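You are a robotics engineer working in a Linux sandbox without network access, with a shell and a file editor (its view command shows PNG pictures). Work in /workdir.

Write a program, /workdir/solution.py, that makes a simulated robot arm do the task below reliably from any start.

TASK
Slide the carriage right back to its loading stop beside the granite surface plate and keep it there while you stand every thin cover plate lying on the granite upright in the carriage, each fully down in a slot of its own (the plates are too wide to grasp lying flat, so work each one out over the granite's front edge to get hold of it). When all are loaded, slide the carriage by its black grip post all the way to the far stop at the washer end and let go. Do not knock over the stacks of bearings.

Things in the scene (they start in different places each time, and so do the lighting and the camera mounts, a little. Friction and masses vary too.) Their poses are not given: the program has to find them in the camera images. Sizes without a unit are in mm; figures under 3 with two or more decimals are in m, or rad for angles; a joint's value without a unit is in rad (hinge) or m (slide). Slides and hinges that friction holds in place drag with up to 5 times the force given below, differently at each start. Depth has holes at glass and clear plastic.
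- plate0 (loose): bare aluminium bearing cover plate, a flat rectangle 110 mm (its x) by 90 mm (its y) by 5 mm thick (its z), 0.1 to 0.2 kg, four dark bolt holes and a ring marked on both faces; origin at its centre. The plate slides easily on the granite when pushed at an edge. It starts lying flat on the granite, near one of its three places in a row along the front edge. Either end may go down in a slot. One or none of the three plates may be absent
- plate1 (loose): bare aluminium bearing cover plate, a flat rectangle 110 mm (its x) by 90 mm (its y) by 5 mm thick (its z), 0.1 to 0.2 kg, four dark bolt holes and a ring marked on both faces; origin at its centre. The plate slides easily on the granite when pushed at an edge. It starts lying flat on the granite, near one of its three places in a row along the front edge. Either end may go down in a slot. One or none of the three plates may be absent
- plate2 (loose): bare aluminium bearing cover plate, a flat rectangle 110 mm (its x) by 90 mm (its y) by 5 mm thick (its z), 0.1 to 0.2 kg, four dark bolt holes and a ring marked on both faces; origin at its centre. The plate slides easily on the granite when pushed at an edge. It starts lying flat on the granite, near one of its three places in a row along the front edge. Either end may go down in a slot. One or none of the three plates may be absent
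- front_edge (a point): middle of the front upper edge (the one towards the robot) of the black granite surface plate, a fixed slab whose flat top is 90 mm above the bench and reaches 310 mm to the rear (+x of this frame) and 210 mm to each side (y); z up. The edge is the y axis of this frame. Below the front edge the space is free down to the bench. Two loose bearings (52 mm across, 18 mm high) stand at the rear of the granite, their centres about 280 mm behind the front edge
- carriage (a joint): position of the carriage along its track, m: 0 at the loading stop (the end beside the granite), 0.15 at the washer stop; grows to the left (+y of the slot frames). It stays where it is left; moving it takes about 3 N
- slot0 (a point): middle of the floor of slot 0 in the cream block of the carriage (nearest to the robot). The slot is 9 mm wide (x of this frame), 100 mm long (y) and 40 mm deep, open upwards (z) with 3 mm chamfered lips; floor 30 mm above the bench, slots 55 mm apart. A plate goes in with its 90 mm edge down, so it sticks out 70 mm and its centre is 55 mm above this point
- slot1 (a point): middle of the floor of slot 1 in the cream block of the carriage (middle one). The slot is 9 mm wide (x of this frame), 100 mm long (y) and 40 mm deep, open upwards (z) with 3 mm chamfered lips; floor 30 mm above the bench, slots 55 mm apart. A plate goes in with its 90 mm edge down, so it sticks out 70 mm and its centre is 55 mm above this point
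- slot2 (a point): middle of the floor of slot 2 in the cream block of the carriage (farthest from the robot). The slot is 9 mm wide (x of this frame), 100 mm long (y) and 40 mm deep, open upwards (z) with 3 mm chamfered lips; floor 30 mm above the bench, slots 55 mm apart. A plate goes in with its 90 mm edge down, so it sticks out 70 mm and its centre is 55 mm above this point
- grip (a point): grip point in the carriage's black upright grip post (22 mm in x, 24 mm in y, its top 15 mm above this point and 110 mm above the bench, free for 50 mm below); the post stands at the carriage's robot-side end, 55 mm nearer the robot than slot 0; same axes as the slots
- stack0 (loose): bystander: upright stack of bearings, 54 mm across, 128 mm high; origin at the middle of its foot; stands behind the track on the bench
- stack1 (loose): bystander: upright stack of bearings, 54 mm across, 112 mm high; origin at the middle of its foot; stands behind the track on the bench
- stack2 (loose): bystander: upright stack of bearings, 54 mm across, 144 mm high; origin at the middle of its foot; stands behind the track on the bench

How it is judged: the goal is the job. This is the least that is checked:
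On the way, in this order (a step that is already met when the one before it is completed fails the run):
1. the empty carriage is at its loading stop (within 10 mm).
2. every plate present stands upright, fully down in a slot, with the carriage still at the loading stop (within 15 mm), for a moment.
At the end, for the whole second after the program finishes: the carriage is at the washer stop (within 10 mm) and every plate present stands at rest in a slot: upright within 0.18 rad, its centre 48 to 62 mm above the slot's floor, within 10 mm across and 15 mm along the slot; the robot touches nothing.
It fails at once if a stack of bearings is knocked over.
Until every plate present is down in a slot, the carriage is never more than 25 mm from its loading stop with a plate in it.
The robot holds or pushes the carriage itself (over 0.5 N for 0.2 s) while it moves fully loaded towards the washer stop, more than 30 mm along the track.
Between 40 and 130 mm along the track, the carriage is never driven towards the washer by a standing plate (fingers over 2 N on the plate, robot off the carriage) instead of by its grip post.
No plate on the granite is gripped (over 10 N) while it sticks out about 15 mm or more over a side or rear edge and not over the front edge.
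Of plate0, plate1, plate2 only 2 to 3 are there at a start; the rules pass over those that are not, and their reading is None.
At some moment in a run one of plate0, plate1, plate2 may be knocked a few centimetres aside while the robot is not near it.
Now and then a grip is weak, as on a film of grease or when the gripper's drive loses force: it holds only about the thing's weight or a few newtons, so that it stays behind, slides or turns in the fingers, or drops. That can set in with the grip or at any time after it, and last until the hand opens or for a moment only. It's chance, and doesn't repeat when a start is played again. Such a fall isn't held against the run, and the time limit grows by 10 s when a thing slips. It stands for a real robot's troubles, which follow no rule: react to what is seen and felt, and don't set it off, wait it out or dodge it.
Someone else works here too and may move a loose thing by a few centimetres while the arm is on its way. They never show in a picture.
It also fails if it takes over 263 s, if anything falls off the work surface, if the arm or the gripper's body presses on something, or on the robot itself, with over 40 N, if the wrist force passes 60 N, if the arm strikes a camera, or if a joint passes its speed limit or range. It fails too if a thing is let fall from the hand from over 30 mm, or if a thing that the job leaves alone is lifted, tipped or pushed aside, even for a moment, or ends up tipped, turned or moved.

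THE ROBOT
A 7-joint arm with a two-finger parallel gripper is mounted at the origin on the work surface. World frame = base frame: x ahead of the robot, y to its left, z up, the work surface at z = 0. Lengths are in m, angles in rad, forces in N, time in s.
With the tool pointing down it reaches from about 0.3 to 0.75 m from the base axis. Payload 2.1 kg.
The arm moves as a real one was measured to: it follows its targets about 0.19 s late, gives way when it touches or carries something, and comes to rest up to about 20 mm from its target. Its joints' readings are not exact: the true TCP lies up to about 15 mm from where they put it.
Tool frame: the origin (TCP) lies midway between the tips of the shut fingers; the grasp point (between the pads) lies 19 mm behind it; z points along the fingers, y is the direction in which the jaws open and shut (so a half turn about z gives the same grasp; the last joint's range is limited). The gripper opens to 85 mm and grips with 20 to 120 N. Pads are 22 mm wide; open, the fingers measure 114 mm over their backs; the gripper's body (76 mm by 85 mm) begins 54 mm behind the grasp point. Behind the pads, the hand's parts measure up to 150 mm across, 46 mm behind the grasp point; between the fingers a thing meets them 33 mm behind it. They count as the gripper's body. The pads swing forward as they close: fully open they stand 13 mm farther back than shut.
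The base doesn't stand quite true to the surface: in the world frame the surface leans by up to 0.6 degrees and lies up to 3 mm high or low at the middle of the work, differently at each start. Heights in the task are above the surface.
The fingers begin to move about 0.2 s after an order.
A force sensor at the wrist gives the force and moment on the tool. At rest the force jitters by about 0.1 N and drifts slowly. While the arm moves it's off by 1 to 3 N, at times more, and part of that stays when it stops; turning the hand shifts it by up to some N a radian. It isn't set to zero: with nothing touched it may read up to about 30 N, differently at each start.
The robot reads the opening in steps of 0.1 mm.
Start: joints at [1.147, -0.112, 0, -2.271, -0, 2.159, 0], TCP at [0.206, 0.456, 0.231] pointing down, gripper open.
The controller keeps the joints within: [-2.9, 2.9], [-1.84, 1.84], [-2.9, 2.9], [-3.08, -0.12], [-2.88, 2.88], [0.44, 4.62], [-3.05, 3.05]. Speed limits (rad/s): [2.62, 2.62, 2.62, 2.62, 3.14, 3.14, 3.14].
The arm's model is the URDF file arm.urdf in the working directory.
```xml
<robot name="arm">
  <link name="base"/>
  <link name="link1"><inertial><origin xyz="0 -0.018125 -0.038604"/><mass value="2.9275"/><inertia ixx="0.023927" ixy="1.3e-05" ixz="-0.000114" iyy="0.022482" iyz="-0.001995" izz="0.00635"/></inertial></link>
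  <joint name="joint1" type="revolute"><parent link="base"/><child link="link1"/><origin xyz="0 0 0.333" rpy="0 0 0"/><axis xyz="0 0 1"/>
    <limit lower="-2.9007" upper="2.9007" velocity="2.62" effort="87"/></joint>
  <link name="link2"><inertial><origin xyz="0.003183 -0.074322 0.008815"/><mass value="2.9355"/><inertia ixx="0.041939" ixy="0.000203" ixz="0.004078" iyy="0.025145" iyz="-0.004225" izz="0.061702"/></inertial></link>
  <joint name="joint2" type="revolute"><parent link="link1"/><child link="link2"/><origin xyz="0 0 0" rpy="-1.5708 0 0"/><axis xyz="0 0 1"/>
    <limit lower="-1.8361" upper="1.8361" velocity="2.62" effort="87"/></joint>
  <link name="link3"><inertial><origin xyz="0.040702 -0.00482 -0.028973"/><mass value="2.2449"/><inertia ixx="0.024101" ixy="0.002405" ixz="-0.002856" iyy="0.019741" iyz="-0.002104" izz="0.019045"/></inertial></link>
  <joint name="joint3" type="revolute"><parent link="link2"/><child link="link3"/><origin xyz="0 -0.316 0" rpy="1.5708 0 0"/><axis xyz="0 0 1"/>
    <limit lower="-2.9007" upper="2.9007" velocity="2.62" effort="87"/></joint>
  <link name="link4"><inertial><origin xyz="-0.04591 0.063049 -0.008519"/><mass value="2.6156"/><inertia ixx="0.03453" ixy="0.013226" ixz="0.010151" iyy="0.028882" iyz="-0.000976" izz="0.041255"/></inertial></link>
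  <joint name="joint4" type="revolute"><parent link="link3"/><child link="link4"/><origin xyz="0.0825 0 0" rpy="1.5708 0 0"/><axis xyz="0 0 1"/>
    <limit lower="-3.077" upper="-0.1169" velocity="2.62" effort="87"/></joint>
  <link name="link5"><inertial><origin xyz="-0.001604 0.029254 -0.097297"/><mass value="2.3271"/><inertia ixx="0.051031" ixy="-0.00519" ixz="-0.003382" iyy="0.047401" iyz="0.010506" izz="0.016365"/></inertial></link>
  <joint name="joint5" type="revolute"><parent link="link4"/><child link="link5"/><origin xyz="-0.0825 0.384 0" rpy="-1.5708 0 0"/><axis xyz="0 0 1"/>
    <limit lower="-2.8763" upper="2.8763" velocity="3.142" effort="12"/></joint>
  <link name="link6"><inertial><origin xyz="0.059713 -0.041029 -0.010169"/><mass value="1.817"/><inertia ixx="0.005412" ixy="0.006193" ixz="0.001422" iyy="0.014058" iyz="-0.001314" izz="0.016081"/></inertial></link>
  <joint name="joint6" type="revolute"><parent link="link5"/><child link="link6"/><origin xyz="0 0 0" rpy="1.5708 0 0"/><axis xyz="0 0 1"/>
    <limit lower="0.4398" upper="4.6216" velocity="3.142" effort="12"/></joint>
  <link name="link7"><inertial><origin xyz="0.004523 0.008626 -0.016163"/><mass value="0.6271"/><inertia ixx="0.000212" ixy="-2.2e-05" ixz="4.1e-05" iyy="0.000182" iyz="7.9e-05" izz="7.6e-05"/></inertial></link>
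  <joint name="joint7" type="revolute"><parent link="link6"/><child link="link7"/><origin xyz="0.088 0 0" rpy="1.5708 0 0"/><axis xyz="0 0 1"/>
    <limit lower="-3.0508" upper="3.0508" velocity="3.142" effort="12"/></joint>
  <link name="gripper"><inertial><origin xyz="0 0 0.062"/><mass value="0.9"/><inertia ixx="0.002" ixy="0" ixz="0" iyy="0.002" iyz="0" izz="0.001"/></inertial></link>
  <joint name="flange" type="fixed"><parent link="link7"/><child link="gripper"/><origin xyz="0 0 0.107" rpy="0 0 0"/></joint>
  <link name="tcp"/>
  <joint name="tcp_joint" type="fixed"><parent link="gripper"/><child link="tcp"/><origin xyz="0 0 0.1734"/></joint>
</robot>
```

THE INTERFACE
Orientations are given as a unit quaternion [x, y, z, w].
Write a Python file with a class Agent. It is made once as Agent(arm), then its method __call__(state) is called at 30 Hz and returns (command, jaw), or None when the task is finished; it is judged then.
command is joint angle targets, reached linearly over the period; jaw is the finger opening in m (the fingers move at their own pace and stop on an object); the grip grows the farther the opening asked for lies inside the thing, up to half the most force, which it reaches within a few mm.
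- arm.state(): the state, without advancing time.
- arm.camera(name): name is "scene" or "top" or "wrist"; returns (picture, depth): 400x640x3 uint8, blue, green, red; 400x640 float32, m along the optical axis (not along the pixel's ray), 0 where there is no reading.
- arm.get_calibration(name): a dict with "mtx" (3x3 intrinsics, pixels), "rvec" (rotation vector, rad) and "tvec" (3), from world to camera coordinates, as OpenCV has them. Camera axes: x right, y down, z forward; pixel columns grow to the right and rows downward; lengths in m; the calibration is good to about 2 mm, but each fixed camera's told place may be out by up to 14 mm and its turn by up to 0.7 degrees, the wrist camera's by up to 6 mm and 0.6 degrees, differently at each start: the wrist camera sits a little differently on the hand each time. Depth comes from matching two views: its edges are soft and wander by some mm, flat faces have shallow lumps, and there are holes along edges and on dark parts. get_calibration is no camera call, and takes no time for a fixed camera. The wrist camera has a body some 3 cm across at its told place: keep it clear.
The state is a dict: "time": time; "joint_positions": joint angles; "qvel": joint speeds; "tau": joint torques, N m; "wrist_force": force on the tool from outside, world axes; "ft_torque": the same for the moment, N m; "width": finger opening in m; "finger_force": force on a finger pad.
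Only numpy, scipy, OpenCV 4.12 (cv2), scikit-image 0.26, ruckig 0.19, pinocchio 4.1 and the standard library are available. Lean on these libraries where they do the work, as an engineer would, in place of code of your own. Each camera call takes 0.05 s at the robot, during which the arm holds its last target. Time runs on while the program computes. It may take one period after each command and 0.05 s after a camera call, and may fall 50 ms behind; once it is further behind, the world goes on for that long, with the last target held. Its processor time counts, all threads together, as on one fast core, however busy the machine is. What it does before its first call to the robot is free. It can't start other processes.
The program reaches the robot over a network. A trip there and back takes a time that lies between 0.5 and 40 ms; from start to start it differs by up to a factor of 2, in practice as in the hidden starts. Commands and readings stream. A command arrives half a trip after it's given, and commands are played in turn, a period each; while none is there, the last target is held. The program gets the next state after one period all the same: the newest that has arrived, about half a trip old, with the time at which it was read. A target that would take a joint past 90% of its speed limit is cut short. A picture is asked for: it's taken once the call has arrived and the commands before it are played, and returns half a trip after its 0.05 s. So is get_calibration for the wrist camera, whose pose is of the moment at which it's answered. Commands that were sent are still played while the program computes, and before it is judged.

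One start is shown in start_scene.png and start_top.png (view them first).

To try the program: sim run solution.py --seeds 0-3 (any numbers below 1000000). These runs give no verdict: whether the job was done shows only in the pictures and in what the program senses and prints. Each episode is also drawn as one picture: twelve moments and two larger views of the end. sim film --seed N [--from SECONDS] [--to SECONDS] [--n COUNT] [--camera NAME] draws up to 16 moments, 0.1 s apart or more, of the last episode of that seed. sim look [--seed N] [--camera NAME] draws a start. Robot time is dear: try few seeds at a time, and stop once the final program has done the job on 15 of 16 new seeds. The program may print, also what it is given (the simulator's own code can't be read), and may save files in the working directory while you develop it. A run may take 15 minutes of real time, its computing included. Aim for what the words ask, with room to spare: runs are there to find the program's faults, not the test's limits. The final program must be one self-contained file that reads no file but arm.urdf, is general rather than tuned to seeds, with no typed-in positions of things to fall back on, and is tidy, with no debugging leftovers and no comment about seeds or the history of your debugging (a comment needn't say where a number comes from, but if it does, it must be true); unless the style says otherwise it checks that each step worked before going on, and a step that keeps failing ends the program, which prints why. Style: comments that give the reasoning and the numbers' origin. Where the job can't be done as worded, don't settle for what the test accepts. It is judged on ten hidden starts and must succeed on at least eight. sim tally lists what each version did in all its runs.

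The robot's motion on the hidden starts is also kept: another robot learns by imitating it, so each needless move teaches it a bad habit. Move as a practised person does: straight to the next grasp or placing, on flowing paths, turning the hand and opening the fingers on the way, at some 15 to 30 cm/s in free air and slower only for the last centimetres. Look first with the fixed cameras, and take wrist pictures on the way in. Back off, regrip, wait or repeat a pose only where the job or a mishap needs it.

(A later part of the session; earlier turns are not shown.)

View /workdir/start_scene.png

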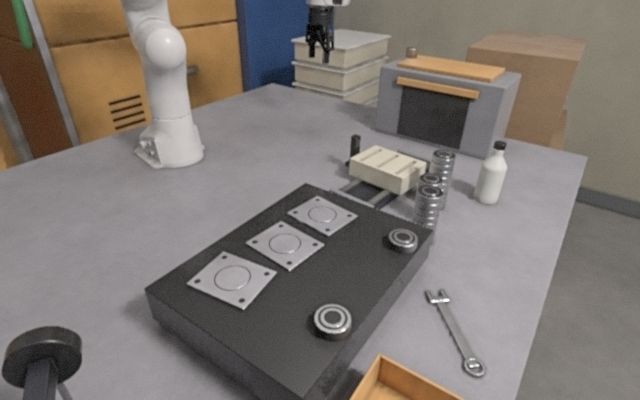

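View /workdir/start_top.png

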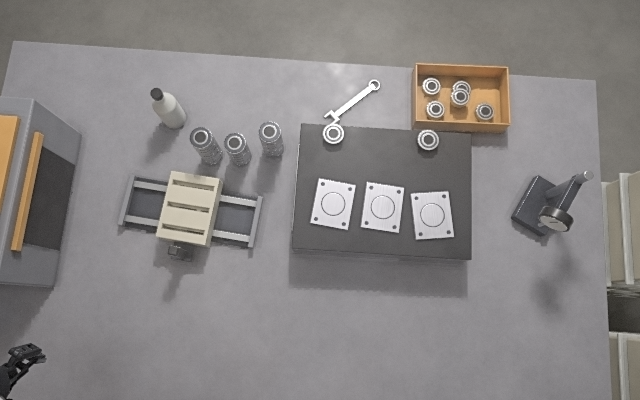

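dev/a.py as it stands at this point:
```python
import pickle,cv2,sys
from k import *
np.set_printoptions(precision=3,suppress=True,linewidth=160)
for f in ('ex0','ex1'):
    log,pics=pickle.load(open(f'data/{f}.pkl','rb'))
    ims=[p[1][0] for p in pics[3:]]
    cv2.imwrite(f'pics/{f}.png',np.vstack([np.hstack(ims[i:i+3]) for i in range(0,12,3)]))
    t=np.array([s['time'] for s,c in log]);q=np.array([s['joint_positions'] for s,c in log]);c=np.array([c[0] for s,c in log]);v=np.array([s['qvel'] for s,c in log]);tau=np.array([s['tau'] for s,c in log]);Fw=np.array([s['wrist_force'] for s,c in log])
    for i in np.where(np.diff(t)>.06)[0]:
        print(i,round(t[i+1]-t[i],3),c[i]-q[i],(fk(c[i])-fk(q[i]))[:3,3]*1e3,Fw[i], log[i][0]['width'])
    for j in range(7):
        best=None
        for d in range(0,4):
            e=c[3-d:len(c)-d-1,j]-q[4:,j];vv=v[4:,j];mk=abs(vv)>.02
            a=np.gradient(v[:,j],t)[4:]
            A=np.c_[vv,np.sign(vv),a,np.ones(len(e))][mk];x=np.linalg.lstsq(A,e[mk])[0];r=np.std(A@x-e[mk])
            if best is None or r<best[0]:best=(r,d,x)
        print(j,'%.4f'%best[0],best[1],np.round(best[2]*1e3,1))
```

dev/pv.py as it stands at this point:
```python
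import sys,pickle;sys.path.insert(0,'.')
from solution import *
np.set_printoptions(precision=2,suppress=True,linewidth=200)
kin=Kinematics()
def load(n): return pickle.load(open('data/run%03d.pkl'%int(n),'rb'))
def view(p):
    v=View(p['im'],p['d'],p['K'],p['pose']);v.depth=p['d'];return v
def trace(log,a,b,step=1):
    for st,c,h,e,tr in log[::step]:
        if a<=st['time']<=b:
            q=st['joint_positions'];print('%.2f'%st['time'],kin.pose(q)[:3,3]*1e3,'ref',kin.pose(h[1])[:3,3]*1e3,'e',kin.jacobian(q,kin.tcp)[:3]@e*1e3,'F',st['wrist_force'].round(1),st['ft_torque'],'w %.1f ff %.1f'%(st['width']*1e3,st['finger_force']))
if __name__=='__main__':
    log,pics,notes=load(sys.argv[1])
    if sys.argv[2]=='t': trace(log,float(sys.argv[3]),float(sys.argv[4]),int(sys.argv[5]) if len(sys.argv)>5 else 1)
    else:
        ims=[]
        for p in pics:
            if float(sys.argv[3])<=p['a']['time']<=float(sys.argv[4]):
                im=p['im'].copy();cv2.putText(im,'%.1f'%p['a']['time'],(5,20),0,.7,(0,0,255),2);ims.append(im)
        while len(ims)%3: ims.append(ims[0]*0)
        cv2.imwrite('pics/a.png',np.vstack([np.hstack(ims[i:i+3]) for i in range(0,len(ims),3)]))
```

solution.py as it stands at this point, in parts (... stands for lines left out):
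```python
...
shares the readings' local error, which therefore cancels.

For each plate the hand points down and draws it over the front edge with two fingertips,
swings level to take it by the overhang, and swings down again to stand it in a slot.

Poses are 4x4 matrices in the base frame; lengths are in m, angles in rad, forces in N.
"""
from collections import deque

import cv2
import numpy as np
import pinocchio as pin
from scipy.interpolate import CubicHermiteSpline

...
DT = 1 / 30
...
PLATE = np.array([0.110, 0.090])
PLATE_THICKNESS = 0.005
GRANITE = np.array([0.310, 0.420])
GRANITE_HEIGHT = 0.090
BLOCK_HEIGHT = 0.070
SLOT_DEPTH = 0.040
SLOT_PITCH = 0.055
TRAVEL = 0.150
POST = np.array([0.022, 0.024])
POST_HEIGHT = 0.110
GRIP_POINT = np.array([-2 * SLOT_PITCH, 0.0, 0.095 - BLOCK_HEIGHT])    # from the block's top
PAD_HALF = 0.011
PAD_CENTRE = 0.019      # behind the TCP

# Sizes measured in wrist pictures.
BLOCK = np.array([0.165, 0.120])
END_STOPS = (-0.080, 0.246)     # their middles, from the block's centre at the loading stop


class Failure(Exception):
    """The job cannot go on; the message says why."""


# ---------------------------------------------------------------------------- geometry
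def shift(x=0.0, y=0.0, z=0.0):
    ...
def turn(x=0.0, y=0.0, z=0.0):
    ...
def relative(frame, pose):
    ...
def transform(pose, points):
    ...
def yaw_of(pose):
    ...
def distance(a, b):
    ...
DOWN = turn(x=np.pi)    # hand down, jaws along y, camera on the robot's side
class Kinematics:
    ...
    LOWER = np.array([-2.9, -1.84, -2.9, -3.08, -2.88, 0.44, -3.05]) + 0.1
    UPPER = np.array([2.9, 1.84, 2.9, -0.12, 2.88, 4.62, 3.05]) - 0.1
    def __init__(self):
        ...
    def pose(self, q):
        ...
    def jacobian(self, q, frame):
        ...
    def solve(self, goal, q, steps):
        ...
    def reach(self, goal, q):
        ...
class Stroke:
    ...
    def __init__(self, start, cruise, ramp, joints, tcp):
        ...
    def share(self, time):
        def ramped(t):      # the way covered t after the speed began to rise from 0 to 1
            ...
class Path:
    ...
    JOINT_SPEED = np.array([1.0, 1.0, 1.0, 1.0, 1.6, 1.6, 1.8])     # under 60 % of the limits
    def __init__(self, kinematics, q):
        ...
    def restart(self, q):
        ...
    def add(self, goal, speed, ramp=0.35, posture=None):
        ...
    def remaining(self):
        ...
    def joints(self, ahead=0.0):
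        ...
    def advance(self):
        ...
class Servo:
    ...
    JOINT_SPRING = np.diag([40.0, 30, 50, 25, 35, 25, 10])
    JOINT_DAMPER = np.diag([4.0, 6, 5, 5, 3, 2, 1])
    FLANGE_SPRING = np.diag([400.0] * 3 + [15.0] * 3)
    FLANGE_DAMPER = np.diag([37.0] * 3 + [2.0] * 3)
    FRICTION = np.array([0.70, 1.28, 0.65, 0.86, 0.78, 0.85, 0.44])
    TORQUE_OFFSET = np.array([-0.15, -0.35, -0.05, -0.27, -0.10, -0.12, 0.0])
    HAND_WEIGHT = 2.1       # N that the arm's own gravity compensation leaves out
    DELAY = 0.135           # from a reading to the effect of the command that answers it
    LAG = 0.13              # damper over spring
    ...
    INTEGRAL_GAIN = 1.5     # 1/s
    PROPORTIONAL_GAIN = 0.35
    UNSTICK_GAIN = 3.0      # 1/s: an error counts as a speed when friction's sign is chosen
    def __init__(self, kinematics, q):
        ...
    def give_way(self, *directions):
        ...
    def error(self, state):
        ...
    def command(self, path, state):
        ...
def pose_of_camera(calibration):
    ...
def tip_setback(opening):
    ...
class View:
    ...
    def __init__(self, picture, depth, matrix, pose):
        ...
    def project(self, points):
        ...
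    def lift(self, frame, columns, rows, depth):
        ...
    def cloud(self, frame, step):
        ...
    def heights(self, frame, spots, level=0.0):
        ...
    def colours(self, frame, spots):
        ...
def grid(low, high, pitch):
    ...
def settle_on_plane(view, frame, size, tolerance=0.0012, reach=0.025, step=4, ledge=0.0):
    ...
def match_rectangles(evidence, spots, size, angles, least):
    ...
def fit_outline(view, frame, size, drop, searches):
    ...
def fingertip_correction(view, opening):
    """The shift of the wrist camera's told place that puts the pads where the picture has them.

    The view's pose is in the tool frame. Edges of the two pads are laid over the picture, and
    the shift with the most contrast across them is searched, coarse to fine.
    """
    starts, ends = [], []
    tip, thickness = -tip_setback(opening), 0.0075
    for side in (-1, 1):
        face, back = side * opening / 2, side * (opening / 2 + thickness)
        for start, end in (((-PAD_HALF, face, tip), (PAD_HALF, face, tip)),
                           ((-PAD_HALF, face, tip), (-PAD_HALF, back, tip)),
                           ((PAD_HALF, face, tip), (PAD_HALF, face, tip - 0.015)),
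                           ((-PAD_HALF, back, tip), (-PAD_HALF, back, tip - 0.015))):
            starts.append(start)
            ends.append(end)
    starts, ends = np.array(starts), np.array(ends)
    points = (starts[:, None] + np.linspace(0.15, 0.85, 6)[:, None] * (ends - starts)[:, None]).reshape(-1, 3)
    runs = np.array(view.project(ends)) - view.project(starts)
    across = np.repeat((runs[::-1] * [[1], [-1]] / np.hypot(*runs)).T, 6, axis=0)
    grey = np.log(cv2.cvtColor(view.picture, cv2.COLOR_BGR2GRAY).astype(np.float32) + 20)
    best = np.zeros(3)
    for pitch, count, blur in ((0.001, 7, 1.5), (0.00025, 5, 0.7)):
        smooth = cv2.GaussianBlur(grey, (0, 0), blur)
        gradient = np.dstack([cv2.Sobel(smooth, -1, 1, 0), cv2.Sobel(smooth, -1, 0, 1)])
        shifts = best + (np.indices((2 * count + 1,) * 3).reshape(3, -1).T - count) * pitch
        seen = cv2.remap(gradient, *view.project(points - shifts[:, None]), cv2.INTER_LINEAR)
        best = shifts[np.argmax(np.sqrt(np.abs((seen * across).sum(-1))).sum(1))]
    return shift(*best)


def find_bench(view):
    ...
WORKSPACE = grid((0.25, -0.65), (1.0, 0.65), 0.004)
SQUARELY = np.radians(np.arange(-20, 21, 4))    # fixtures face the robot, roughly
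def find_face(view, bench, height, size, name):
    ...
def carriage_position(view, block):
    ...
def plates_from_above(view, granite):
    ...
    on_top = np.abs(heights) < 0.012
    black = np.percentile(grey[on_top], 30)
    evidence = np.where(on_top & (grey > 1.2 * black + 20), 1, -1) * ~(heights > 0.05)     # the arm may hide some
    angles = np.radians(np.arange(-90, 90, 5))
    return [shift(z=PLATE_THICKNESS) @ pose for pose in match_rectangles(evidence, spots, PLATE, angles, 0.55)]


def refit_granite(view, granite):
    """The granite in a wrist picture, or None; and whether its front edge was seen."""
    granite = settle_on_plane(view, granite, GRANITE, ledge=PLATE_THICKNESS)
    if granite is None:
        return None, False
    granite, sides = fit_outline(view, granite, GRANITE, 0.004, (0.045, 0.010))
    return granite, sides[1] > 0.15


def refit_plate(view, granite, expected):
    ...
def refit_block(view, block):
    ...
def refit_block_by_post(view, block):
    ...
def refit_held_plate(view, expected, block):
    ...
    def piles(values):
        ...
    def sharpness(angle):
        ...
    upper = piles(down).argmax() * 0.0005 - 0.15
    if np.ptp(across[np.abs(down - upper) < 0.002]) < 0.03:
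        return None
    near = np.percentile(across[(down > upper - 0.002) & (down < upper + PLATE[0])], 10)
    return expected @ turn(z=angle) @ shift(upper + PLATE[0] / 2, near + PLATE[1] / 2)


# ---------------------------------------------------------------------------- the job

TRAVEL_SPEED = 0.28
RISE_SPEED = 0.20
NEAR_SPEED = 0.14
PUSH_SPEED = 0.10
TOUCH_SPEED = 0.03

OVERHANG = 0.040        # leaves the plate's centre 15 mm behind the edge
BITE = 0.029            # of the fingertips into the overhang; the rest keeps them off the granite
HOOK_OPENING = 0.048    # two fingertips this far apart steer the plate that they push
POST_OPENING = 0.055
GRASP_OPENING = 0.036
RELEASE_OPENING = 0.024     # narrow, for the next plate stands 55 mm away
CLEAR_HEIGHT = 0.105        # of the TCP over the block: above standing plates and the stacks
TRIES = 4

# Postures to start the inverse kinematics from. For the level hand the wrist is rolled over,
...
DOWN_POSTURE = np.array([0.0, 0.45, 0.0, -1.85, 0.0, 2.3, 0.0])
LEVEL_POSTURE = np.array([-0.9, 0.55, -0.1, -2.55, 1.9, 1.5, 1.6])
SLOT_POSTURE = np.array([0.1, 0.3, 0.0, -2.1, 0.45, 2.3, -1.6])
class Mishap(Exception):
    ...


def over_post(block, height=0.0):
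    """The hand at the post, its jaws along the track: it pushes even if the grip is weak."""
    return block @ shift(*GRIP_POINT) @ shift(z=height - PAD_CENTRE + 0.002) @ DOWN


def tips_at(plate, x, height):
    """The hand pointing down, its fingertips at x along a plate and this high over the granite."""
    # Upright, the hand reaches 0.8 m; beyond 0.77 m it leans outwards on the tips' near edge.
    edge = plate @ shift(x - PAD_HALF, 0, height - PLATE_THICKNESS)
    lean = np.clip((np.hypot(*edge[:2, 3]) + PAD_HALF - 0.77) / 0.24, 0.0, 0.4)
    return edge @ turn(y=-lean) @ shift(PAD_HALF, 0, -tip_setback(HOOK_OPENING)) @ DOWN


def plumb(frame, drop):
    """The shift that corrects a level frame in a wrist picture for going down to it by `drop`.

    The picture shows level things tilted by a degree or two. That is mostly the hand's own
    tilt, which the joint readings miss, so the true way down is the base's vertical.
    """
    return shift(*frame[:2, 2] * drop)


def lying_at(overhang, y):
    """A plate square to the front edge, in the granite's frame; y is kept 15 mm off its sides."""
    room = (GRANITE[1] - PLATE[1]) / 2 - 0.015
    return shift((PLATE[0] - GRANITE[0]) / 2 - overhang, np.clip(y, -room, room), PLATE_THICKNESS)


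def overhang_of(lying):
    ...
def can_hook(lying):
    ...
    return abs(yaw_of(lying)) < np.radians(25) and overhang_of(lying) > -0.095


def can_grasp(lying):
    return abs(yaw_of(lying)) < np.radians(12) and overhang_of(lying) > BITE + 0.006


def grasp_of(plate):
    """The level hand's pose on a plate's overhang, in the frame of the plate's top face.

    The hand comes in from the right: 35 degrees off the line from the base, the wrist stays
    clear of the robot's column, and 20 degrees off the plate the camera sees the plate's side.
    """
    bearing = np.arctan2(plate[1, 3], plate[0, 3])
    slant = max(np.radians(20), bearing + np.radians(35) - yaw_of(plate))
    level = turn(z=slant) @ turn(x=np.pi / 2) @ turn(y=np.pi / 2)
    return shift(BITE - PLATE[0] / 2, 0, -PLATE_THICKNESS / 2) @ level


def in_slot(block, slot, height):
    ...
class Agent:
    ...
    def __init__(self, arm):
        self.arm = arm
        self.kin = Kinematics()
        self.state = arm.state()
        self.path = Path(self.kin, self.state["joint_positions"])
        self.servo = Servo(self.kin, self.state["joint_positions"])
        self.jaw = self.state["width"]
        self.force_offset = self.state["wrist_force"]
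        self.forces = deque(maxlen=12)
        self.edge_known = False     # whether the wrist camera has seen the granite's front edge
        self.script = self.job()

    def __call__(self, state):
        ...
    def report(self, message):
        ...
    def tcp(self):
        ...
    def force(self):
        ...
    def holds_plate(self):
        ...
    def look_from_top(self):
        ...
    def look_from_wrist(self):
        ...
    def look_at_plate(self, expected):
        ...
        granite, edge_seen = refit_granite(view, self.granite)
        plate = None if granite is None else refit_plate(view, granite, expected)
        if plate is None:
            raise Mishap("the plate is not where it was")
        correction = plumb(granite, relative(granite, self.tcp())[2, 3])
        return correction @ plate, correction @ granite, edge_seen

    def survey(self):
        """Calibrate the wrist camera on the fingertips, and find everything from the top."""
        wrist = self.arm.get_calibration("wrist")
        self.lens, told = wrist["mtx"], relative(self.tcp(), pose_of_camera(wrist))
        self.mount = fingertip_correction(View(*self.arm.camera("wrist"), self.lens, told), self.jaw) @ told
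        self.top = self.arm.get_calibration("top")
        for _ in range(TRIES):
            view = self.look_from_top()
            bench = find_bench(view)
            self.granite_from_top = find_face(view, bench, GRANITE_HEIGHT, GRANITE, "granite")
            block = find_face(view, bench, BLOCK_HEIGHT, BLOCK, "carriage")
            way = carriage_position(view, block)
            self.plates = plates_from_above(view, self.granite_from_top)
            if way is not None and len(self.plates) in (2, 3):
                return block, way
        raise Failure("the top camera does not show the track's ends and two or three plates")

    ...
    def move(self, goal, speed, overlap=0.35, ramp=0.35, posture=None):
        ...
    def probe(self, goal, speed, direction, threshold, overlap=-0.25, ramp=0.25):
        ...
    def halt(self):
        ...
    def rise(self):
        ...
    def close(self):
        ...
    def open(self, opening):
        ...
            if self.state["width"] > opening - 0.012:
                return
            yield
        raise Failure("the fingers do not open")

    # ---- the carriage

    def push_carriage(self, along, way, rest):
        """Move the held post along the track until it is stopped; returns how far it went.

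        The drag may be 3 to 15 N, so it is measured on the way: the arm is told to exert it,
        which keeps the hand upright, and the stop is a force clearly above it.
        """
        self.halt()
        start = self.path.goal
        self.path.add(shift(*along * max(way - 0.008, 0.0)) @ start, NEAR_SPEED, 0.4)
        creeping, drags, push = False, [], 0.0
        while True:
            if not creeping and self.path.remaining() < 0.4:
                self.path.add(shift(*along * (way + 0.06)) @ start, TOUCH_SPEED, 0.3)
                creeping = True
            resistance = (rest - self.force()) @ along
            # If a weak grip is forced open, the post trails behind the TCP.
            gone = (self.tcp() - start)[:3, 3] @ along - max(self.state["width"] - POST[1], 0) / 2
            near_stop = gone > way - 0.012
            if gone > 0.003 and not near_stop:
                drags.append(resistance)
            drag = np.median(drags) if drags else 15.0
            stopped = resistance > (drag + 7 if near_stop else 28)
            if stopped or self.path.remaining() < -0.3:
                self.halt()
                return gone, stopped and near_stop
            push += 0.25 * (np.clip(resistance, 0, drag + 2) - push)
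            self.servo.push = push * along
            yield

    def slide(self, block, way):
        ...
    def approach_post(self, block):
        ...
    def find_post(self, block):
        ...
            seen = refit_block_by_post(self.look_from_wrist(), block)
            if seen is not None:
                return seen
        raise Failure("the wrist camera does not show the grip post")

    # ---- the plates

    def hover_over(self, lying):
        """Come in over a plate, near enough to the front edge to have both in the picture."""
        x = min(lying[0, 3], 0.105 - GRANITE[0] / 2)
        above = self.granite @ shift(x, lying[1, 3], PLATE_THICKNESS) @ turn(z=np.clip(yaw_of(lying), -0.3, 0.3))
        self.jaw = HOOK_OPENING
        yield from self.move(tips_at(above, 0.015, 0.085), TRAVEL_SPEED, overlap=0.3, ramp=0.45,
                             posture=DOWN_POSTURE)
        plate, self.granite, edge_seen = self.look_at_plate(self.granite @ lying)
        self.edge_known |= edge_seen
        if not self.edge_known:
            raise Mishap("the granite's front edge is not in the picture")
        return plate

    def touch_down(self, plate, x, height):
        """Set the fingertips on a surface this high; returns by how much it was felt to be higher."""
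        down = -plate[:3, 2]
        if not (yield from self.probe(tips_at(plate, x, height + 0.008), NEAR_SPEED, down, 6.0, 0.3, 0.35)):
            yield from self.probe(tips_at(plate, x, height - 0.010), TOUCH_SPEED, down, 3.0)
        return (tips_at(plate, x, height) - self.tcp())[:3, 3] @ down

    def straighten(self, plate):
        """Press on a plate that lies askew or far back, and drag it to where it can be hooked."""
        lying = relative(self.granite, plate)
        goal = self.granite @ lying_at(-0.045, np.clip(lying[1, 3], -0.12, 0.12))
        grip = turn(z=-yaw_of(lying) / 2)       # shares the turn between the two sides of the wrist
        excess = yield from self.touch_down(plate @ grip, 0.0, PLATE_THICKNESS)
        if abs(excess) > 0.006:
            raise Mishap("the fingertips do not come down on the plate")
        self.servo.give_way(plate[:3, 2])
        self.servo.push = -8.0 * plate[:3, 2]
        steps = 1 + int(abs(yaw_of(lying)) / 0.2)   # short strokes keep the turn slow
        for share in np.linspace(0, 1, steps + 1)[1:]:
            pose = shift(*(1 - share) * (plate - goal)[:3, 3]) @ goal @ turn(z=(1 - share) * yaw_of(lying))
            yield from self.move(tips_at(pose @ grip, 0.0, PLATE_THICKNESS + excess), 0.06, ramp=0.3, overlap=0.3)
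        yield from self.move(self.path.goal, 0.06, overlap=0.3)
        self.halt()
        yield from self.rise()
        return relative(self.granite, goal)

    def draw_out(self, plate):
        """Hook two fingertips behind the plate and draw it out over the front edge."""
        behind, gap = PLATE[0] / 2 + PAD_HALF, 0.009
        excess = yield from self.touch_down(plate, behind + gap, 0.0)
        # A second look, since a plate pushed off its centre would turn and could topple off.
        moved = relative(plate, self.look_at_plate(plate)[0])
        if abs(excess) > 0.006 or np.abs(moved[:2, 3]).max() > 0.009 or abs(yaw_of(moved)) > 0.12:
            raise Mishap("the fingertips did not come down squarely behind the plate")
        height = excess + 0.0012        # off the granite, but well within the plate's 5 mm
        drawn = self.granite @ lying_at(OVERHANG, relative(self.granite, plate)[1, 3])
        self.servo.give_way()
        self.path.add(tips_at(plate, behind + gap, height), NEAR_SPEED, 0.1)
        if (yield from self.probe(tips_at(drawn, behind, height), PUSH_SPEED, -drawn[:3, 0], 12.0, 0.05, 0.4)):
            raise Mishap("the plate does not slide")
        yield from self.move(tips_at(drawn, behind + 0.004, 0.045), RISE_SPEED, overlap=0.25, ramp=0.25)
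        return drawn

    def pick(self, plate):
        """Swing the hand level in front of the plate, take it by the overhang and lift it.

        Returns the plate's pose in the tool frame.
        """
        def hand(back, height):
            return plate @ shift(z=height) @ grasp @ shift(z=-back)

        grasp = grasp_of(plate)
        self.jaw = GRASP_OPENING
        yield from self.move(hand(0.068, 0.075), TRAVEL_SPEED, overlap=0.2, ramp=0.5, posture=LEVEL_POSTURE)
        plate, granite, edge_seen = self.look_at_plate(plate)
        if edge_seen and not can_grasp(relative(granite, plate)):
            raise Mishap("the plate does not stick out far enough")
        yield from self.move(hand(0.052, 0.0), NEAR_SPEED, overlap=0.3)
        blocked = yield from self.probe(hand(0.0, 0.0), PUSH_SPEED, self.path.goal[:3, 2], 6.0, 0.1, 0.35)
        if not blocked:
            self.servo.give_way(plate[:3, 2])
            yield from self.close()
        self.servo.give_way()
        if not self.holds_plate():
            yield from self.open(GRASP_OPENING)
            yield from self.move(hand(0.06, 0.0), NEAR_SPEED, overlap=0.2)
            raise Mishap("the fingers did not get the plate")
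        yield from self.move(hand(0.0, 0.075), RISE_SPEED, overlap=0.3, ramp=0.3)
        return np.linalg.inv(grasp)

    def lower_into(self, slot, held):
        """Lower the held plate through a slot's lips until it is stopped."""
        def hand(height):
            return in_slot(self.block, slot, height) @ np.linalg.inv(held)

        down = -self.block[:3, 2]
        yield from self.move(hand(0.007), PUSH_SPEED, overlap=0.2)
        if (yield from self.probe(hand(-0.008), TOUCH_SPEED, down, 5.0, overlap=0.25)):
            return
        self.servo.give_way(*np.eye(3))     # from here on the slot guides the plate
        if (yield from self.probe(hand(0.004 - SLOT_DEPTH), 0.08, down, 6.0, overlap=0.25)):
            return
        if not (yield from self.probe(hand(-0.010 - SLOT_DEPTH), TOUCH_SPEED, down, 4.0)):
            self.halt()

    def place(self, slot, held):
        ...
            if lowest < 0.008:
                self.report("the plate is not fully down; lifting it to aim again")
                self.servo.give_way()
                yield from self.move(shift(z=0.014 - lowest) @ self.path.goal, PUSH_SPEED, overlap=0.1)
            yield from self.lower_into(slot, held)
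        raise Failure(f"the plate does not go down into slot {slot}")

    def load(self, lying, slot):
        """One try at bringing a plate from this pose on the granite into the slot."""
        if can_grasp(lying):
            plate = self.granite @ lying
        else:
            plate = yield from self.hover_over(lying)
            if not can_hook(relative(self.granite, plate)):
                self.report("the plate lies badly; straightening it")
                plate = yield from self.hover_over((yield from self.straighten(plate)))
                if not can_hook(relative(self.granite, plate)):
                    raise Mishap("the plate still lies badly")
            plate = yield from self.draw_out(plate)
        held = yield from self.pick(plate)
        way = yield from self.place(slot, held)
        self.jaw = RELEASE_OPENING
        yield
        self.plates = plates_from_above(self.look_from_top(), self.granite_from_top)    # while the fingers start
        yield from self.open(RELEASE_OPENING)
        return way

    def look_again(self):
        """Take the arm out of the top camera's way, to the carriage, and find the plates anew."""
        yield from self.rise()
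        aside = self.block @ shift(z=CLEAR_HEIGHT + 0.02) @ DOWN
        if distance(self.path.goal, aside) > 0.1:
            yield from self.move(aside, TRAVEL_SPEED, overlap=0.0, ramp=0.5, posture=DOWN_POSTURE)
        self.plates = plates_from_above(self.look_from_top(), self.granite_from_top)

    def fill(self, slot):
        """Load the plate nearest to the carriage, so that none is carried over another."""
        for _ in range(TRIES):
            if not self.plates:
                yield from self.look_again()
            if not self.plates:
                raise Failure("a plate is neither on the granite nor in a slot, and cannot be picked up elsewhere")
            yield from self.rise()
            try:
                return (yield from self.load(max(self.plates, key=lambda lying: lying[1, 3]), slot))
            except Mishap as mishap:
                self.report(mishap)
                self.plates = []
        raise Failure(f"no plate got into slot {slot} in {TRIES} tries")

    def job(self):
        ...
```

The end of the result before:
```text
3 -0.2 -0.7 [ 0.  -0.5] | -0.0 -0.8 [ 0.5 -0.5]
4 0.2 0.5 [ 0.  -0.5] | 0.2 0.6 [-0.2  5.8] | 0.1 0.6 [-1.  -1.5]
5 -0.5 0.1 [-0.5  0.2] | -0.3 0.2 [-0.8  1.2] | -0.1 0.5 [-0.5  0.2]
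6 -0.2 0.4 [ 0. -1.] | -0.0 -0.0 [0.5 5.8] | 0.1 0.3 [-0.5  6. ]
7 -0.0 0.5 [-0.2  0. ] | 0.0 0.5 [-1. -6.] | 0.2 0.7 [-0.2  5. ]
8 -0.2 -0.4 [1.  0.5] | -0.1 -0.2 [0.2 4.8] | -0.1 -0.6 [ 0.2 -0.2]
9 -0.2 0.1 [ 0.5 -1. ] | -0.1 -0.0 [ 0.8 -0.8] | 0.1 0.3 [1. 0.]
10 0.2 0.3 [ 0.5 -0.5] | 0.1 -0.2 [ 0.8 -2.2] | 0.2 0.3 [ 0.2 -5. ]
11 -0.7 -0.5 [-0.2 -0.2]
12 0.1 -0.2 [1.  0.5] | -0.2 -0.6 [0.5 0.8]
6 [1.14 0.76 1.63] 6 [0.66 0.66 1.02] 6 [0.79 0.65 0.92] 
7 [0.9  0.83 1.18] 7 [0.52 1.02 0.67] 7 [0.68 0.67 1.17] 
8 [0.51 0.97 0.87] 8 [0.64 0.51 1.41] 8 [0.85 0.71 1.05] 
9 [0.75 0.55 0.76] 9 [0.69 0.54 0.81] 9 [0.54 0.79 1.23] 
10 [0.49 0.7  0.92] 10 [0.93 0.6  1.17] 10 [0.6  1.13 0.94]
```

```bash
cd /workdir; python - <<'E'
s=open('solution.py').read()
def rep(a,b):
    global s
    assert s.count(a)==1,(s.count(a),a);s=s.replace(a,b)
def cut(a,b,new):
    global s
    i=s.index(a);j=s.index(b,i);s=s[:i]+new+s[j:]
rep("from collections import deque","from collections import deque, namedtuple")
rep("PAD_HALF = 0.011\n","BEARING_RADIUS = 0.026\nPAD_HALF = 0.011\n")
rep("BLOCK = np.array([0.165, 0.120])\n","BLOCK = np.array([0.165, 0.120])\nPAD_THICKNESS = 0.0075\n")
rep("    tip, thickness = -tip_setback(opening), 0.0075\n","    tip = -tip_setback(opening)\n")
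rep("(opening / 2 + thickness)","(opening / 2 + PAD_THICKNESS)")
rep('''def refit_granite(''','''def bearings_from_above(view, granite):
    """The centres (x, y) of the loose bearings on the granite, in its frame."""
    spots = grid((0.0, -GRANITE[1] / 2), GRANITE / 2 + (0.02, 0.0), 0.002)
    heights = view.heights(granite, spots, 0.014)
    raised = ((heights > 0.010) & (heights < 0.03)).astype(np.uint8)
    _, _, stats, centres = cv2.connectedComponentsWithStats(cv2.medianBlur(raised, 5))
    large = stats[1:, cv2.CC_STAT_AREA] * 0.002 ** 2 > BEARING_RADIUS ** 2
    return spots[0, 0] + centres[1:, ::-1][large] * 0.002


def refit_granite(''')
rep("HOOK_OPENING = 0.048    # two fingertips this far apart steer the plate that they push\n","")
rep("OVERHANG = 0.040        # leaves the plate's centre 15 mm behind the edge\n","")
cut("def tips_at(","def plumb(","")
cut("def lying_at(","def grasp_of(","")
rep("slant = max(np.radians(20), bearing + np.radians(35) - yaw_of(plate))","slant = np.clip(azimuth + np.radians(35) - yaw_of(plate), np.radians(20), np.radians(38))")
rep("    bearing = np.arctan2(plate[1, 3], plate[0, 3])","    azimuth = np.arctan2(plate[1, 3], plate[0, 3])")
rep("camera sees the plate's side.\n","camera sees the plate's side.\n    Beyond 38 degrees the plate's end would meet the palm.\n")
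rep("# ---------------------------------------------------------------------------- the job\n",'''# ---------------------------------------------------------------------------- pushing plates
# `lying` is the pose of a plate's top face in the frame of the granite's centre. Plates are only
# ever pushed at their edges: on their top the pads grip hardly better than the granite does.

OVERHANG = 0.040        # leaves the plate's centre 15 mm behind the edge
HOOK_OPENING = 0.048    # two fingertips this far apart steer the plate that they push
CORNER_OPENING = 0.026
LANDING_GAP = 0.008     # between plate and fingertips when these come down
TURN_RATE = 5.0         # rad/m: 32 mm of lever against friction at corners 71 mm out allows 6

# `contact` lies, in the plate's frame, midway between the pushing tips, with x away from the plate.
Push = namedtuple("Push", "contact opening goal")


def overhang_of(lying):
    """How far a square-lying plate with this centre sticks out over the front edge."""
    return (PLATE[0] - GRANITE[0]) / 2 - lying[0, 3]


def can_grasp(lying, slack=0.002):
    return abs(yaw_of(lying)) < 0.14 + 20 * slack and overhang_of(lying) > OVERHANG - slack


def edge_push(lying, quarter, way, angle):
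    """A push on one of the four edges (0: the rear one) along an arc that turns the plate."""
    contact = turn(z=quarter * np.pi / 2) @ shift(PLATE[quarter % 2] / 2)
    chord = -way * (lying @ contact @ turn(z=angle / 2))[:3, 0]
    return Push(contact, HOOK_OPENING, shift(*chord) @ lying @ turn(z=angle))


def corner_push(lying, side):
    """A push 50 mm forwards with a rear corner caught between the tips.

    It needs little room behind the plate. The corner stays caught only if the push aims
    within some 20 degrees of the centre, so the plate goes a little sideways as well.
    """
    contact = shift(PLATE[0] / 2, side * PLATE[1] / 2) @ turn(z=side * np.pi / 4) @ shift(-CORNER_OPENING / 2)
    return Push(contact, CORNER_OPENING, lying @ shift(-0.050, -side * 0.022))


def landing_room(lying, push, others, bearings):
    """The least distance from where the fingertips come down to a bearing or another plate."""
    ys = np.outer((-1, 1), (push.opening / 2, push.opening / 2 + PAD_THICKNESS)).ravel()
    tips = transform(lying @ push.contact,
                     np.array([(x, y, 0) for x in LANDING_GAP + np.linspace(0, 2 * PAD_HALF, 5) for y in ys]))
    room = [np.linalg.norm(tips[:, :2] - centre, axis=1).min() - BEARING_RADIUS for centre in bearings]
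    room += [(np.abs(transform(np.linalg.inv(other), tips)[:, :2]) - PLATE / 2).max(1).min() for other in others]
    return min(room, default=1.0)


def plan_push(lying, others, bearings):
    """The push that brings a plate out to be grasped or, if none does, one that prepares for it."""
    def room(push):
        return landing_room(lying, push, others, bearings)

    yaw, forward = yaw_of(lying), max(OVERHANG - overhang_of(lying), 0.0)
    angle = -np.clip(yaw, -TURN_RATE * forward, TURN_RATE * forward)
    if abs(yaw) < 0.55 and abs(yaw + angle) < 0.14:
        draw = edge_push(lying, 0, forward / np.cos(yaw + angle / 2), angle)
        y = draw.goal[1, 3]     # a plate near a side edge is taken inwards on the way
        draw.goal[1, 3] += np.clip(np.clip(y, -0.14, 0.14) - y, -0.2 * forward, 0.2 * forward)
        if room(draw) > 0.007:
            return draw
        pushes = [corner_push(lying, side) for side in (-1, 1)] if forward > 0.06 else []
    else:
        angle = -np.clip(yaw, -0.6, 0.6)
        pushes = [edge_push(lying, quarter, abs(angle) / TURN_RATE, angle) for quarter in range(4)]
        # The plate has to end well on the granite and off the others, within the last joint's range.
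        pushes = [push for push in pushes
                  if -0.13 < push.goal[0, 3] < 0.03 and abs(push.goal[1, 3]) < 0.16
                  and all(distance(push.goal, other) > 0.11 for other in others)
                  and abs(yaw_of(lying @ push.contact)) < 2.4]
    if not pushes or max(map(room, pushes)) < 0.0:
        raise Failure("a plate lies where the fingers have no room to push it out")
    return max(pushes, key=room)


def tips_at(contact, opening, gap, height):
    """The hand pointing down, its tips `gap` from a contact and this high over the granite."""
    edge = contact @ shift(gap, 0, height - PLATE_THICKNESS)
    # Upright, the hand reaches 0.8 m; beyond 0.76 m it leans outwards on the tips' near edge.
    radius = np.hypot(*edge[:2, 3])
    outward = edge[:2, 0] @ edge[:2, 3] / radius
    lean = np.clip((radius - 0.76) / (0.26 * outward), 0.0, 0.5) if outward > 0.1 else 0.0
    return edge @ turn(y=-lean) @ shift(PAD_HALF, 0, -tip_setback(opening)) @ DOWN


# ---------------------------------------------------------------------------- the job
''')
rep('''            self.plates = plates_from_above(view, self.granite_from_top)
            if way''','''            self.list_things(view)
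            if way''')
rep('''    def survey(self):''','''    def list_things(self, view):
        self.plates = plates_from_above(view, self.granite_from_top)
        bearings = bearings_from_above(view, self.granite_from_top)
        if len(bearings) >= len(self.bearings):     # fewer means that the arm hides one
            self.bearings = bearings

    def survey(self):''')
s=s.replace("self.plates = plates_from_above(self.look_from_top(), self.granite_from_top)","self.list_things(self.look_from_top())")
rep("        self.edge_known = False ","        self.plates, self.bearings = [], []     # on the granite, as last seen from the top\n        self.edge_known = False ")
cut("    def hover_over(","    def pick(",'''    def hover_over(self, lying):
        """Come in over a plate, near enough to the front edge to have both in the picture."""
        x = min(lying[0, 3], 0.105 - GRANITE[0] / 2)
        above = self.granite @ shift(x, lying[1, 3], PLATE_THICKNESS) @ turn(z=np.clip(yaw_of(lying), -0.3, 0.3))
        self.jaw = HOOK_OPENING
        yield from self.move(tips_at(above, HOOK_OPENING, 0.004, 0.085), TRAVEL_SPEED, overlap=0.3, ramp=0.45,
                             posture=DOWN_POSTURE)
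        plate, self.granite, edge_seen = self.look_at_plate(self.granite @ lying)
        self.edge_known |= edge_seen
        if not self.edge_known:
            raise Mishap("the granite's front edge is not in the picture")
        lying = relative(self.granite, plate)
        return lying if abs(yaw_of(lying)) < np.pi / 2 else lying @ turn(z=np.pi)

    def push_plate(self, lying, push):
        """Set two fingertips down beside a plate and push it; returns where it should now lie."""
        def hand(pose, gap, height):
            return tips_at(self.granite @ pose @ push.contact, push.opening, gap, height)

        down = -self.granite[:3, 2]
        self.jaw = push.opening
        if abs(yaw_of(relative(self.path.goal, hand(lying, 0, 0)))) > 0.6 or overhang_of(lying) < -0.08:
            # With far to go or to turn, a straight way down would graze the plate or a bearing.
            yield from self.move(hand(lying, LANDING_GAP, 0.04), RISE_SPEED, overlap=0.2)
        if not (yield from self.probe(hand(lying, LANDING_GAP, 0.009), NEAR_SPEED, down, 6.0, 0.3, 0.35)):
            yield from self.probe(hand(lying, LANDING_GAP, -0.010), TOUCH_SPEED, down, 3.0)
        floor = (hand(lying, LANDING_GAP, 0.0) - self.tcp())[:3, 3] @ down
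        # A second look, since a plate pushed off its centre would turn and could topple off.
        seen = relative(self.granite, self.look_at_plate(self.granite @ lying)[0])
        self.servo.give_way()
        if abs(floor) > 0.007 or distance(seen, lying) > 0.009 or abs(yaw_of(relative(seen, lying))) > 0.12:
            self.report("the fingertips did not come down squarely at the plate")
            yield from self.move(hand(lying, LANDING_GAP, 0.045), RISE_SPEED, overlap=0.25, ramp=0.25)
            return seen
        height = floor + 0.0012     # off the granite, but well within the plate's 5 mm
        self.path.add(hand(lying, LANDING_GAP, height), NEAR_SPEED, 0.1)
        along = (self.granite @ (push.goal - lying))[:3, 3] / max(distance(push.goal, lying), 1e-3)
        if (yield from self.probe(hand(push.goal, 0.0, height), PUSH_SPEED, along, 12.0, 0.05, 0.4)):
            raise Mishap("the plate does not slide")
        yield from self.move(hand(push.goal, 0.004, 0.045), RISE_SPEED, overlap=0.25, ramp=0.25)
        return push.goal

    def work_out(self, lying, others):
        """Push a plate until it sticks out over the front edge; one push does as a rule."""
        for _ in range(TRIES + 2):
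            if self.edge_known and can_grasp(lying):
                return lying
            lying = yield from self.hover_over(lying)
            if not can_grasp(lying):
                lying = yield from self.push_plate(lying, plan_push(lying, others, self.bearings))
        raise Mishap("the plate does not come out over the edge")

''')
rep("not can_grasp(relative(granite, plate)):","not can_grasp(relative(granite, plate), slack=0.008):")
rep("abs(yaw_of(lying)) < 0.14 + 20 * slack and overhang_of(lying) > OVERHANG - slack","abs(yaw_of(lying)) * PLATE[0] / 2 < 0.006 + slack and overhang_of(lying) > OVERHANG - slack")
rep("hand(-0.008), TOUCH_SPEED, down, 5.0","hand(-0.008), TOUCH_SPEED, down, 7.0")
rep("SLOT_DEPTH), 0.08, down, 6.0","SLOT_DEPTH), 0.08, down, 7.0")
cut("    def load(self, lying, slot):","        way = yield from self.place(",'''    def load(self, slot):
        """One try at loading a plate: the one nearest the carriage, so none is carried over another."""
        *others, lying = sorted(self.plates, key=lambda pose: pose[1, 3])
        lying = yield from self.work_out(lying, others)
        held = yield from self.pick(self.granite @ lying)
''')
rep('''        """Load the plate nearest to the carriage, so that none is carried over another."""''','''        """Try at plates until one stands in the slot; returns what `place` does."""''')
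rep("self.load(max(self.plates, key=lambda lying: lying[1, 3]), slot)","self.load(slot)")
open('solution.py','w').write(s)
s=open('dev/w.py').read()
a=s.index("    def touch_down");b=s.index("    def push_carriage")
s=s[:a]+'''    def push_plate(s,l,p):
        s.note('push',l,p.contact,p.goal,'room',landing_room(l,p,[],s.bearings),s.bearings.ravel());return (yield from Base.push_plate(s,l,p))
'''+s[b:]
open('dev/w.py','w').write(s)
E
cat > dev/h7.py <<'E'
from pv import *
import time
for n in range(3,13):
    log,pics,notes=load(n);g=None
    for p in pics:
        if p['k']=='top':
            v=view(p)
            if g is None:g=find_face(v,find_bench(v),GRANITE_HEIGHT,GRANITE,'')
            t=time.time();print(n,(bearings_from_above(v,g).ravel()*1e3).round(),end=' ')
    print(round(time.time()-t,3))
for gx,gy,ga in((.675,-.25,-.08),(.675,-.25,.08),(.63,-.18,0)):
  G=shift(gx,gy,.095)@turn(z=ga)
  for y in(-.15,-.12,.12):
    l=shift(.042,y,.005)
    for p in(corner_push(l,1),corner_push(l,-1),edge_push(l,0,.1,0)):
        try:
            q=kin.reach(G@shift(-.04,y,.09)@DOWN,DOWN_POSTURE);q=kin.reach(tips_at(G@l@p.contact,p.opening,.008,.04),q);q=kin.reach(tips_at(G@l@p.contact,p.opening,.008,-.01),q);print('%.2f'%q[3],end=' ')
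        except Failure as f: print('X',end=' ')
    print()
rng=np.random.default_rng(0);res=[]
for i in range(500):
    l=shift(rng.uniform(-.13,0),rng.uniform(-.05,.15),.005)@turn(z=rng.uniform(-1.57,1.57));k=0
    try:
        while not can_grasp(l) and k<7: l=plan_push(l,[],np.array([[.125,.1],[.125,-.1]])).goal;k+=1
    except Failure: k=9
    res.append(k)
print(np.bincount(res))
E
python dev/h7.py
```

```text
3 [121. -87. 123. 134.] 3 [120. -85. 123. 133.] 3 [120. -84. 119. 133.] 0.001
4 [125.  71. 122. -82.] 4 [123.  71. 123. -82.] 4 [124.  70. 122. -79.] 4 [123.  70. 122. -80.] 0.001
5 [121. -69. 125.  62.] 5 [121. -70. 124.  63.] 5 [121. -70. 125.  62.] 5 [120. -71. 123.  62.] 0.001
6 [ 122.   85.  124. -102.] 6 [ 124. -104.  123.   84.] 6 [ 123. -105.  122.   85.] 6 [ 123. -105.  124.   87.] 0.001
7 [ 124. -101.  123.   86.] 7 [ 123. -102.  124.   85.] 7 [ 126. -102.  124.   86.] 7 [ 125. -101.  126.   84.] 0.001
8 [ 125. -143.  124.  109.] 8 [ 128. -141.  127.  108.] 8 [ 126. -143.  124.  109.] 8 [ 125.  108.  128. -141.] 0.001
9 [ 122. -137.  123.  108.] 9 [ 120. -138.  123.  108.] 9 [ 121. -138.  122.  110.] 9 [ 120. -138.  123.  110.] 0.001
10 [124. -73. 124. 132.] 10 [124. -70. 124. 133.] 10 [122. -71. 126. 132.] 10 [123. -72. 125. 134.] 0.001
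11 [ 125. -139.  124.   89.] 11 [ 126. -138.  123.   90.] 11 [ 124. -138.  122.   89.] 11 [ 124.   89.  126. -138.] 11 [ 124.   90.  128. -139.] 0.001
12 [ 123. -115.  123.  128.] 12 [ 122. -115.  124.  126.] 12 [ 125.  129.  125. -115.] 12 [ 125.  129.  125. -114.] 12 [ 123. -114.  125.  126.] 12 [ 121. -115.  127.  129.] 0.001
-0.71 -1.07 -1.06 
-0.93 -1.09 -1.09 
-1.15 -1.14 -1.12 
X -0.97 -0.93 
X -1.07 -1.06 
-1.15 -1.13 -1.12 
-1.16 -1.13 -1.13 
-1.16 -1.13 -1.12 
-1.39 -1.34 -1.28 
[  0 135 161 121  20   0   0   0   0  63]
```

```bash
cd /workdir; sed -i 's/(0.26 \* outward), 0.0, 0.5)/(0.26 * outward), 0.0, 0.6)/' solution.py; python dev/h7.py | tail -10 | head -6; sim run dev/w.py --seeds 11-14 | grep -v drawn; grep -A3 "push" data/run01[3-6].txt | cut -c9-
```

```text
-0.82 -1.07 -1.06 
-1.00 -1.09 -1.09 
-1.15 -1.14 -1.12 
X -1.03 -1.02 
-0.60 -1.07 -1.06 
-1.15 -1.13 -1.12 
seed 11: ran (58.19 s, 0.36 s of it while the program computed)
  peaks (forces smoothed over 0.04 s; joint_speed as a share of its limit): {'wrist_N': 17.29, 'joint_speed': 0.68}; upsets: ['plate2 knocked at 24.8 s']
  printed:
    56.9 s: done: 3 plates stand in the carriage at the washer stop
    run 16 []
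seed 12: ran (44.95 s, 0.26 s of it while the program computed)
  peaks (forces smoothed over 0.04 s; joint_speed as a share of its limit): {'wrist_N': 21.24, 'joint_speed': 0.68}; upsets: ['plate0 knocked at 14.6 s']
  printed:
    43.6 s: done: 2 plates stand in the carriage at the washer stop
    run 15 ['13.7 !! weak 38.5948 0.0043']
seed 13: ran (39.23 s, 0.27 s of it while the program computed)
  peaks (forces smoothed over 0.04 s; joint_speed as a share of its limit): {'wrist_N': 18.23, 'joint_speed': 0.67}
  printed:
    37.9 s: done: 2 plates stand in the carriage at the washer stop
    run 14 []
seed 14: ran (2.33 s, 0.65 s of it while the program computed)
  peaks (forces smoothed over 0.04 s; joint_speed as a share of its limit): {'wrist_N': 0.04, 'joint_speed': 0.0}
  printed:
    0.9 s: giving up: the top camera does not show the track's ends and two or three plates
    run 13 []
4 run
014.txt:7.0 push [-50.2 117.4 5.0 | -0.0 0.0 -1.7] [55.0 0.0 0.0 | 0.0 0.0 0.0] [-140.0 118.7 5.0 | -0.0 0.0 -0.0] room 0.0623 [ 0.1189 -0.0831  0.1238  0.1373]
014.txt-8.2 plate [0.6 -1.2 -0.6 | -0.2 0.1 -0.0] overhang -50.5 yaw -1.9 False
014.txt-11.4 plate [-4.1 8.1 -5.2 | 0.1 1.1 0.5] overhang 40.0 yaw -0.6 True
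014.txt-16.1 held [2.0 0.1 -0.0 | 0.0 0.0 -0.5] slot [-94.6 -7.3 -2.8 | 2.8 2.1 1.8]

014.txt:20.3 push [-58.6 1.1 5.0 | 0.0 -0.0 7.0] [55.0 0.0 0.0 | 0.0 0.0 0.0] [-140.0 -3.9 5.0 | 0.0 -0.0 0.0] room 0.0840 [ 0.1213 -0.0806  0.1258  0.1389]
014.txt-21.5 plate [0.1 -1.0 0.2 | -0.2 0.0 -0.1] overhang -41.6 yaw 7.6 False
014.txt-24.6 plate [-2.0 9.4 -6.4 | 0.4 1.0 1.2] overhang 39.4 yaw 0.7 True
014.txt-29.4 held [1.5 0.1 0.0 | -0.0 0.0 -0.5] slot [-89.7 -14.1 -4.0 | 2.8 2.1 0.1]

015.txt:7.1 push [-56.6 -1.4 5.0 | -0.0 -0.0 -0.7] [55.0 0.0 0.0 | 0.0 0.0 0.0] [-140.0 -0.9 5.0 | -0.0 -0.0 -0.0] room 0.0862 [ 0.1255 -0.1391  0.1237  0.0889]
015.txt-8.4 plate [1.3 -1.7 -1.4 | -0.2 0.1 -0.2] overhang -44.7 yaw -1.0 False
015.txt-11.5 plate [-5.8 8.3 -5.7 | 1.3 1.0 1.2] overhang 34.3 yaw -3.9 True
015.txt-13.7 !! weak 38.5948 0.0043

015.txt:20.7 push [42.1 -100.1 5.0 | -0.0 0.0 1.1] [45.8 35.8 0.0 | 0.0 0.0 45.0] [-7.4 -123.0 5.0 | -0.0 0.0 1.1] room 0.0431 [ 0.1231 -0.1392  0.1231  0.0901]
015.txt-22.7 plate [1.1 -1.9 -1.7 | -0.1 -0.0 -0.2] overhang -143.1 yaw 0.7 False
015.txt-24.6 plate [2.4 -6.6 -1.2 | -0.2 0.0 4.6] overhang -94.6 yaw 5.4 True
015.txt:24.6 push [-5.4 -128.8 5.0 | -0.0 0.0 5.4] [55.0 0.0 0.0 | 0.0 0.0 0.0] [-140.0 -135.1 5.0 | -0.0 0.0 0.0] room 0.0160 [ 0.1231 -0.1392  0.1231  0.0901]
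015.txt-26.3 plate [0.5 -0.2 -0.4 | -0.1 0.1 -0.4] overhang -95.2 yaw 5.1 False
015.txt-30.1 plate [-4.9 10.4 -7.1 | 1.5 1.2 1.3] overhang 39.3 yaw 0.2 False
015.txt-35.0 held [4.0 -0.1 0.0 | 0.0 0.0 -0.5] slot [-87.4 -15.6 -5.0 | 4.0 2.2 0.5]

016.txt:6.8 push [-46.3 119.5 5.0 | -0.0 0.0 0.1] [55.0 0.0 0.0 | 0.0 0.0 0.0] [-140.0 119.4 5.0 | -0.0 0.0 -0.0] room 0.0603 [ 0.1234 -0.1151  0.1235  0.1277]
016.txt-8.1 plate [0.1 -0.2 -1.4 | -0.2 0.0 0.2] overhang -53.3 yaw 0.5 False
016.txt-11.3 plate [-7.4 8.7 -4.1 | 0.3 1.8 -0.0] overhang 40.5 yaw -0.4 True
016.txt-16.0 held [4.0 1.0 0.0 | -0.0 0.0 1.0] slot [-94.3 -4.4 -2.9 | 2.3 1.4 3.2]

016.txt:20.5 push [-45.6 0.0 5.0 | 0.0 0.0 6.8] [55.0 0.0 0.0 | 0.0 0.0 0.0] [-140.0 -5.6 5.0 | 0.0 0.0 0.0] room 0.0969 [ 0.1237 -0.1134  0.1249  0.127 ]
016.txt-21.8 plate [1.0 0.1 -0.9 | -0.1 -0.1 0.2] overhang -55.3 yaw 7.0 False
016.txt-25.0 plate [-5.2 10.5 -5.5 | 0.7 1.6 1.2] overhang 41.1 yaw 0.1 True
016.txt-29.7 held [4.5 0.9 0.0 | -0.0 0.0 -0.0] slot [-86.8 -13.3 -4.5 | 3.4 2.4 0.8]

016.txt:34.5 push [21.7 -96.3 5.0 | -0.0 -0.0 1.3] [45.8 35.8 0.0 | 0.0 0.0 45.0] [-27.7 -119.4 5.0 | -0.0 -0.0 1.3] room 0.0337 [ 0.1241 -0.1146  0.1237  0.1274]
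016.txt-36.4 plate [2.1 -2.5 -0.2 | -0.4 0.3 -0.2] overhang -124.3 yaw 0.0 False
016.txt-38.3 plate [1.3 -7.7 -0.7 | -0.2 0.2 3.5] overhang -73.2 yaw 4.8 True
016.txt:38.3 push [-26.8 -126.0 5.0 | -0.0 0.0 4.8] [55.0 0.0 0.0 | 0.0 0.0 0.0] [-140.0 -130.7 5.0 | -0.0 0.0 0.0] room 0.0441 [ 0.1241 -0.1146  0.1237  0.1274]
016.txt-39.8 plate [-0.1 -0.4 -0.0 | -0.1 -0.0 -0.3] overhang -73.6 yaw 4.7 False
016.txt-43.4 plate [-3.5 10.8 -7.6 | 0.5 1.7 1.2] overhang 40.5 yaw 0.7 False
016.txt-48.2 held [3.0 0.2 -0.0 | 0.0 -0.0 -0.0] slot [-88.8 -15.1 -4.2 | 2.8 1.7 0.6]
```

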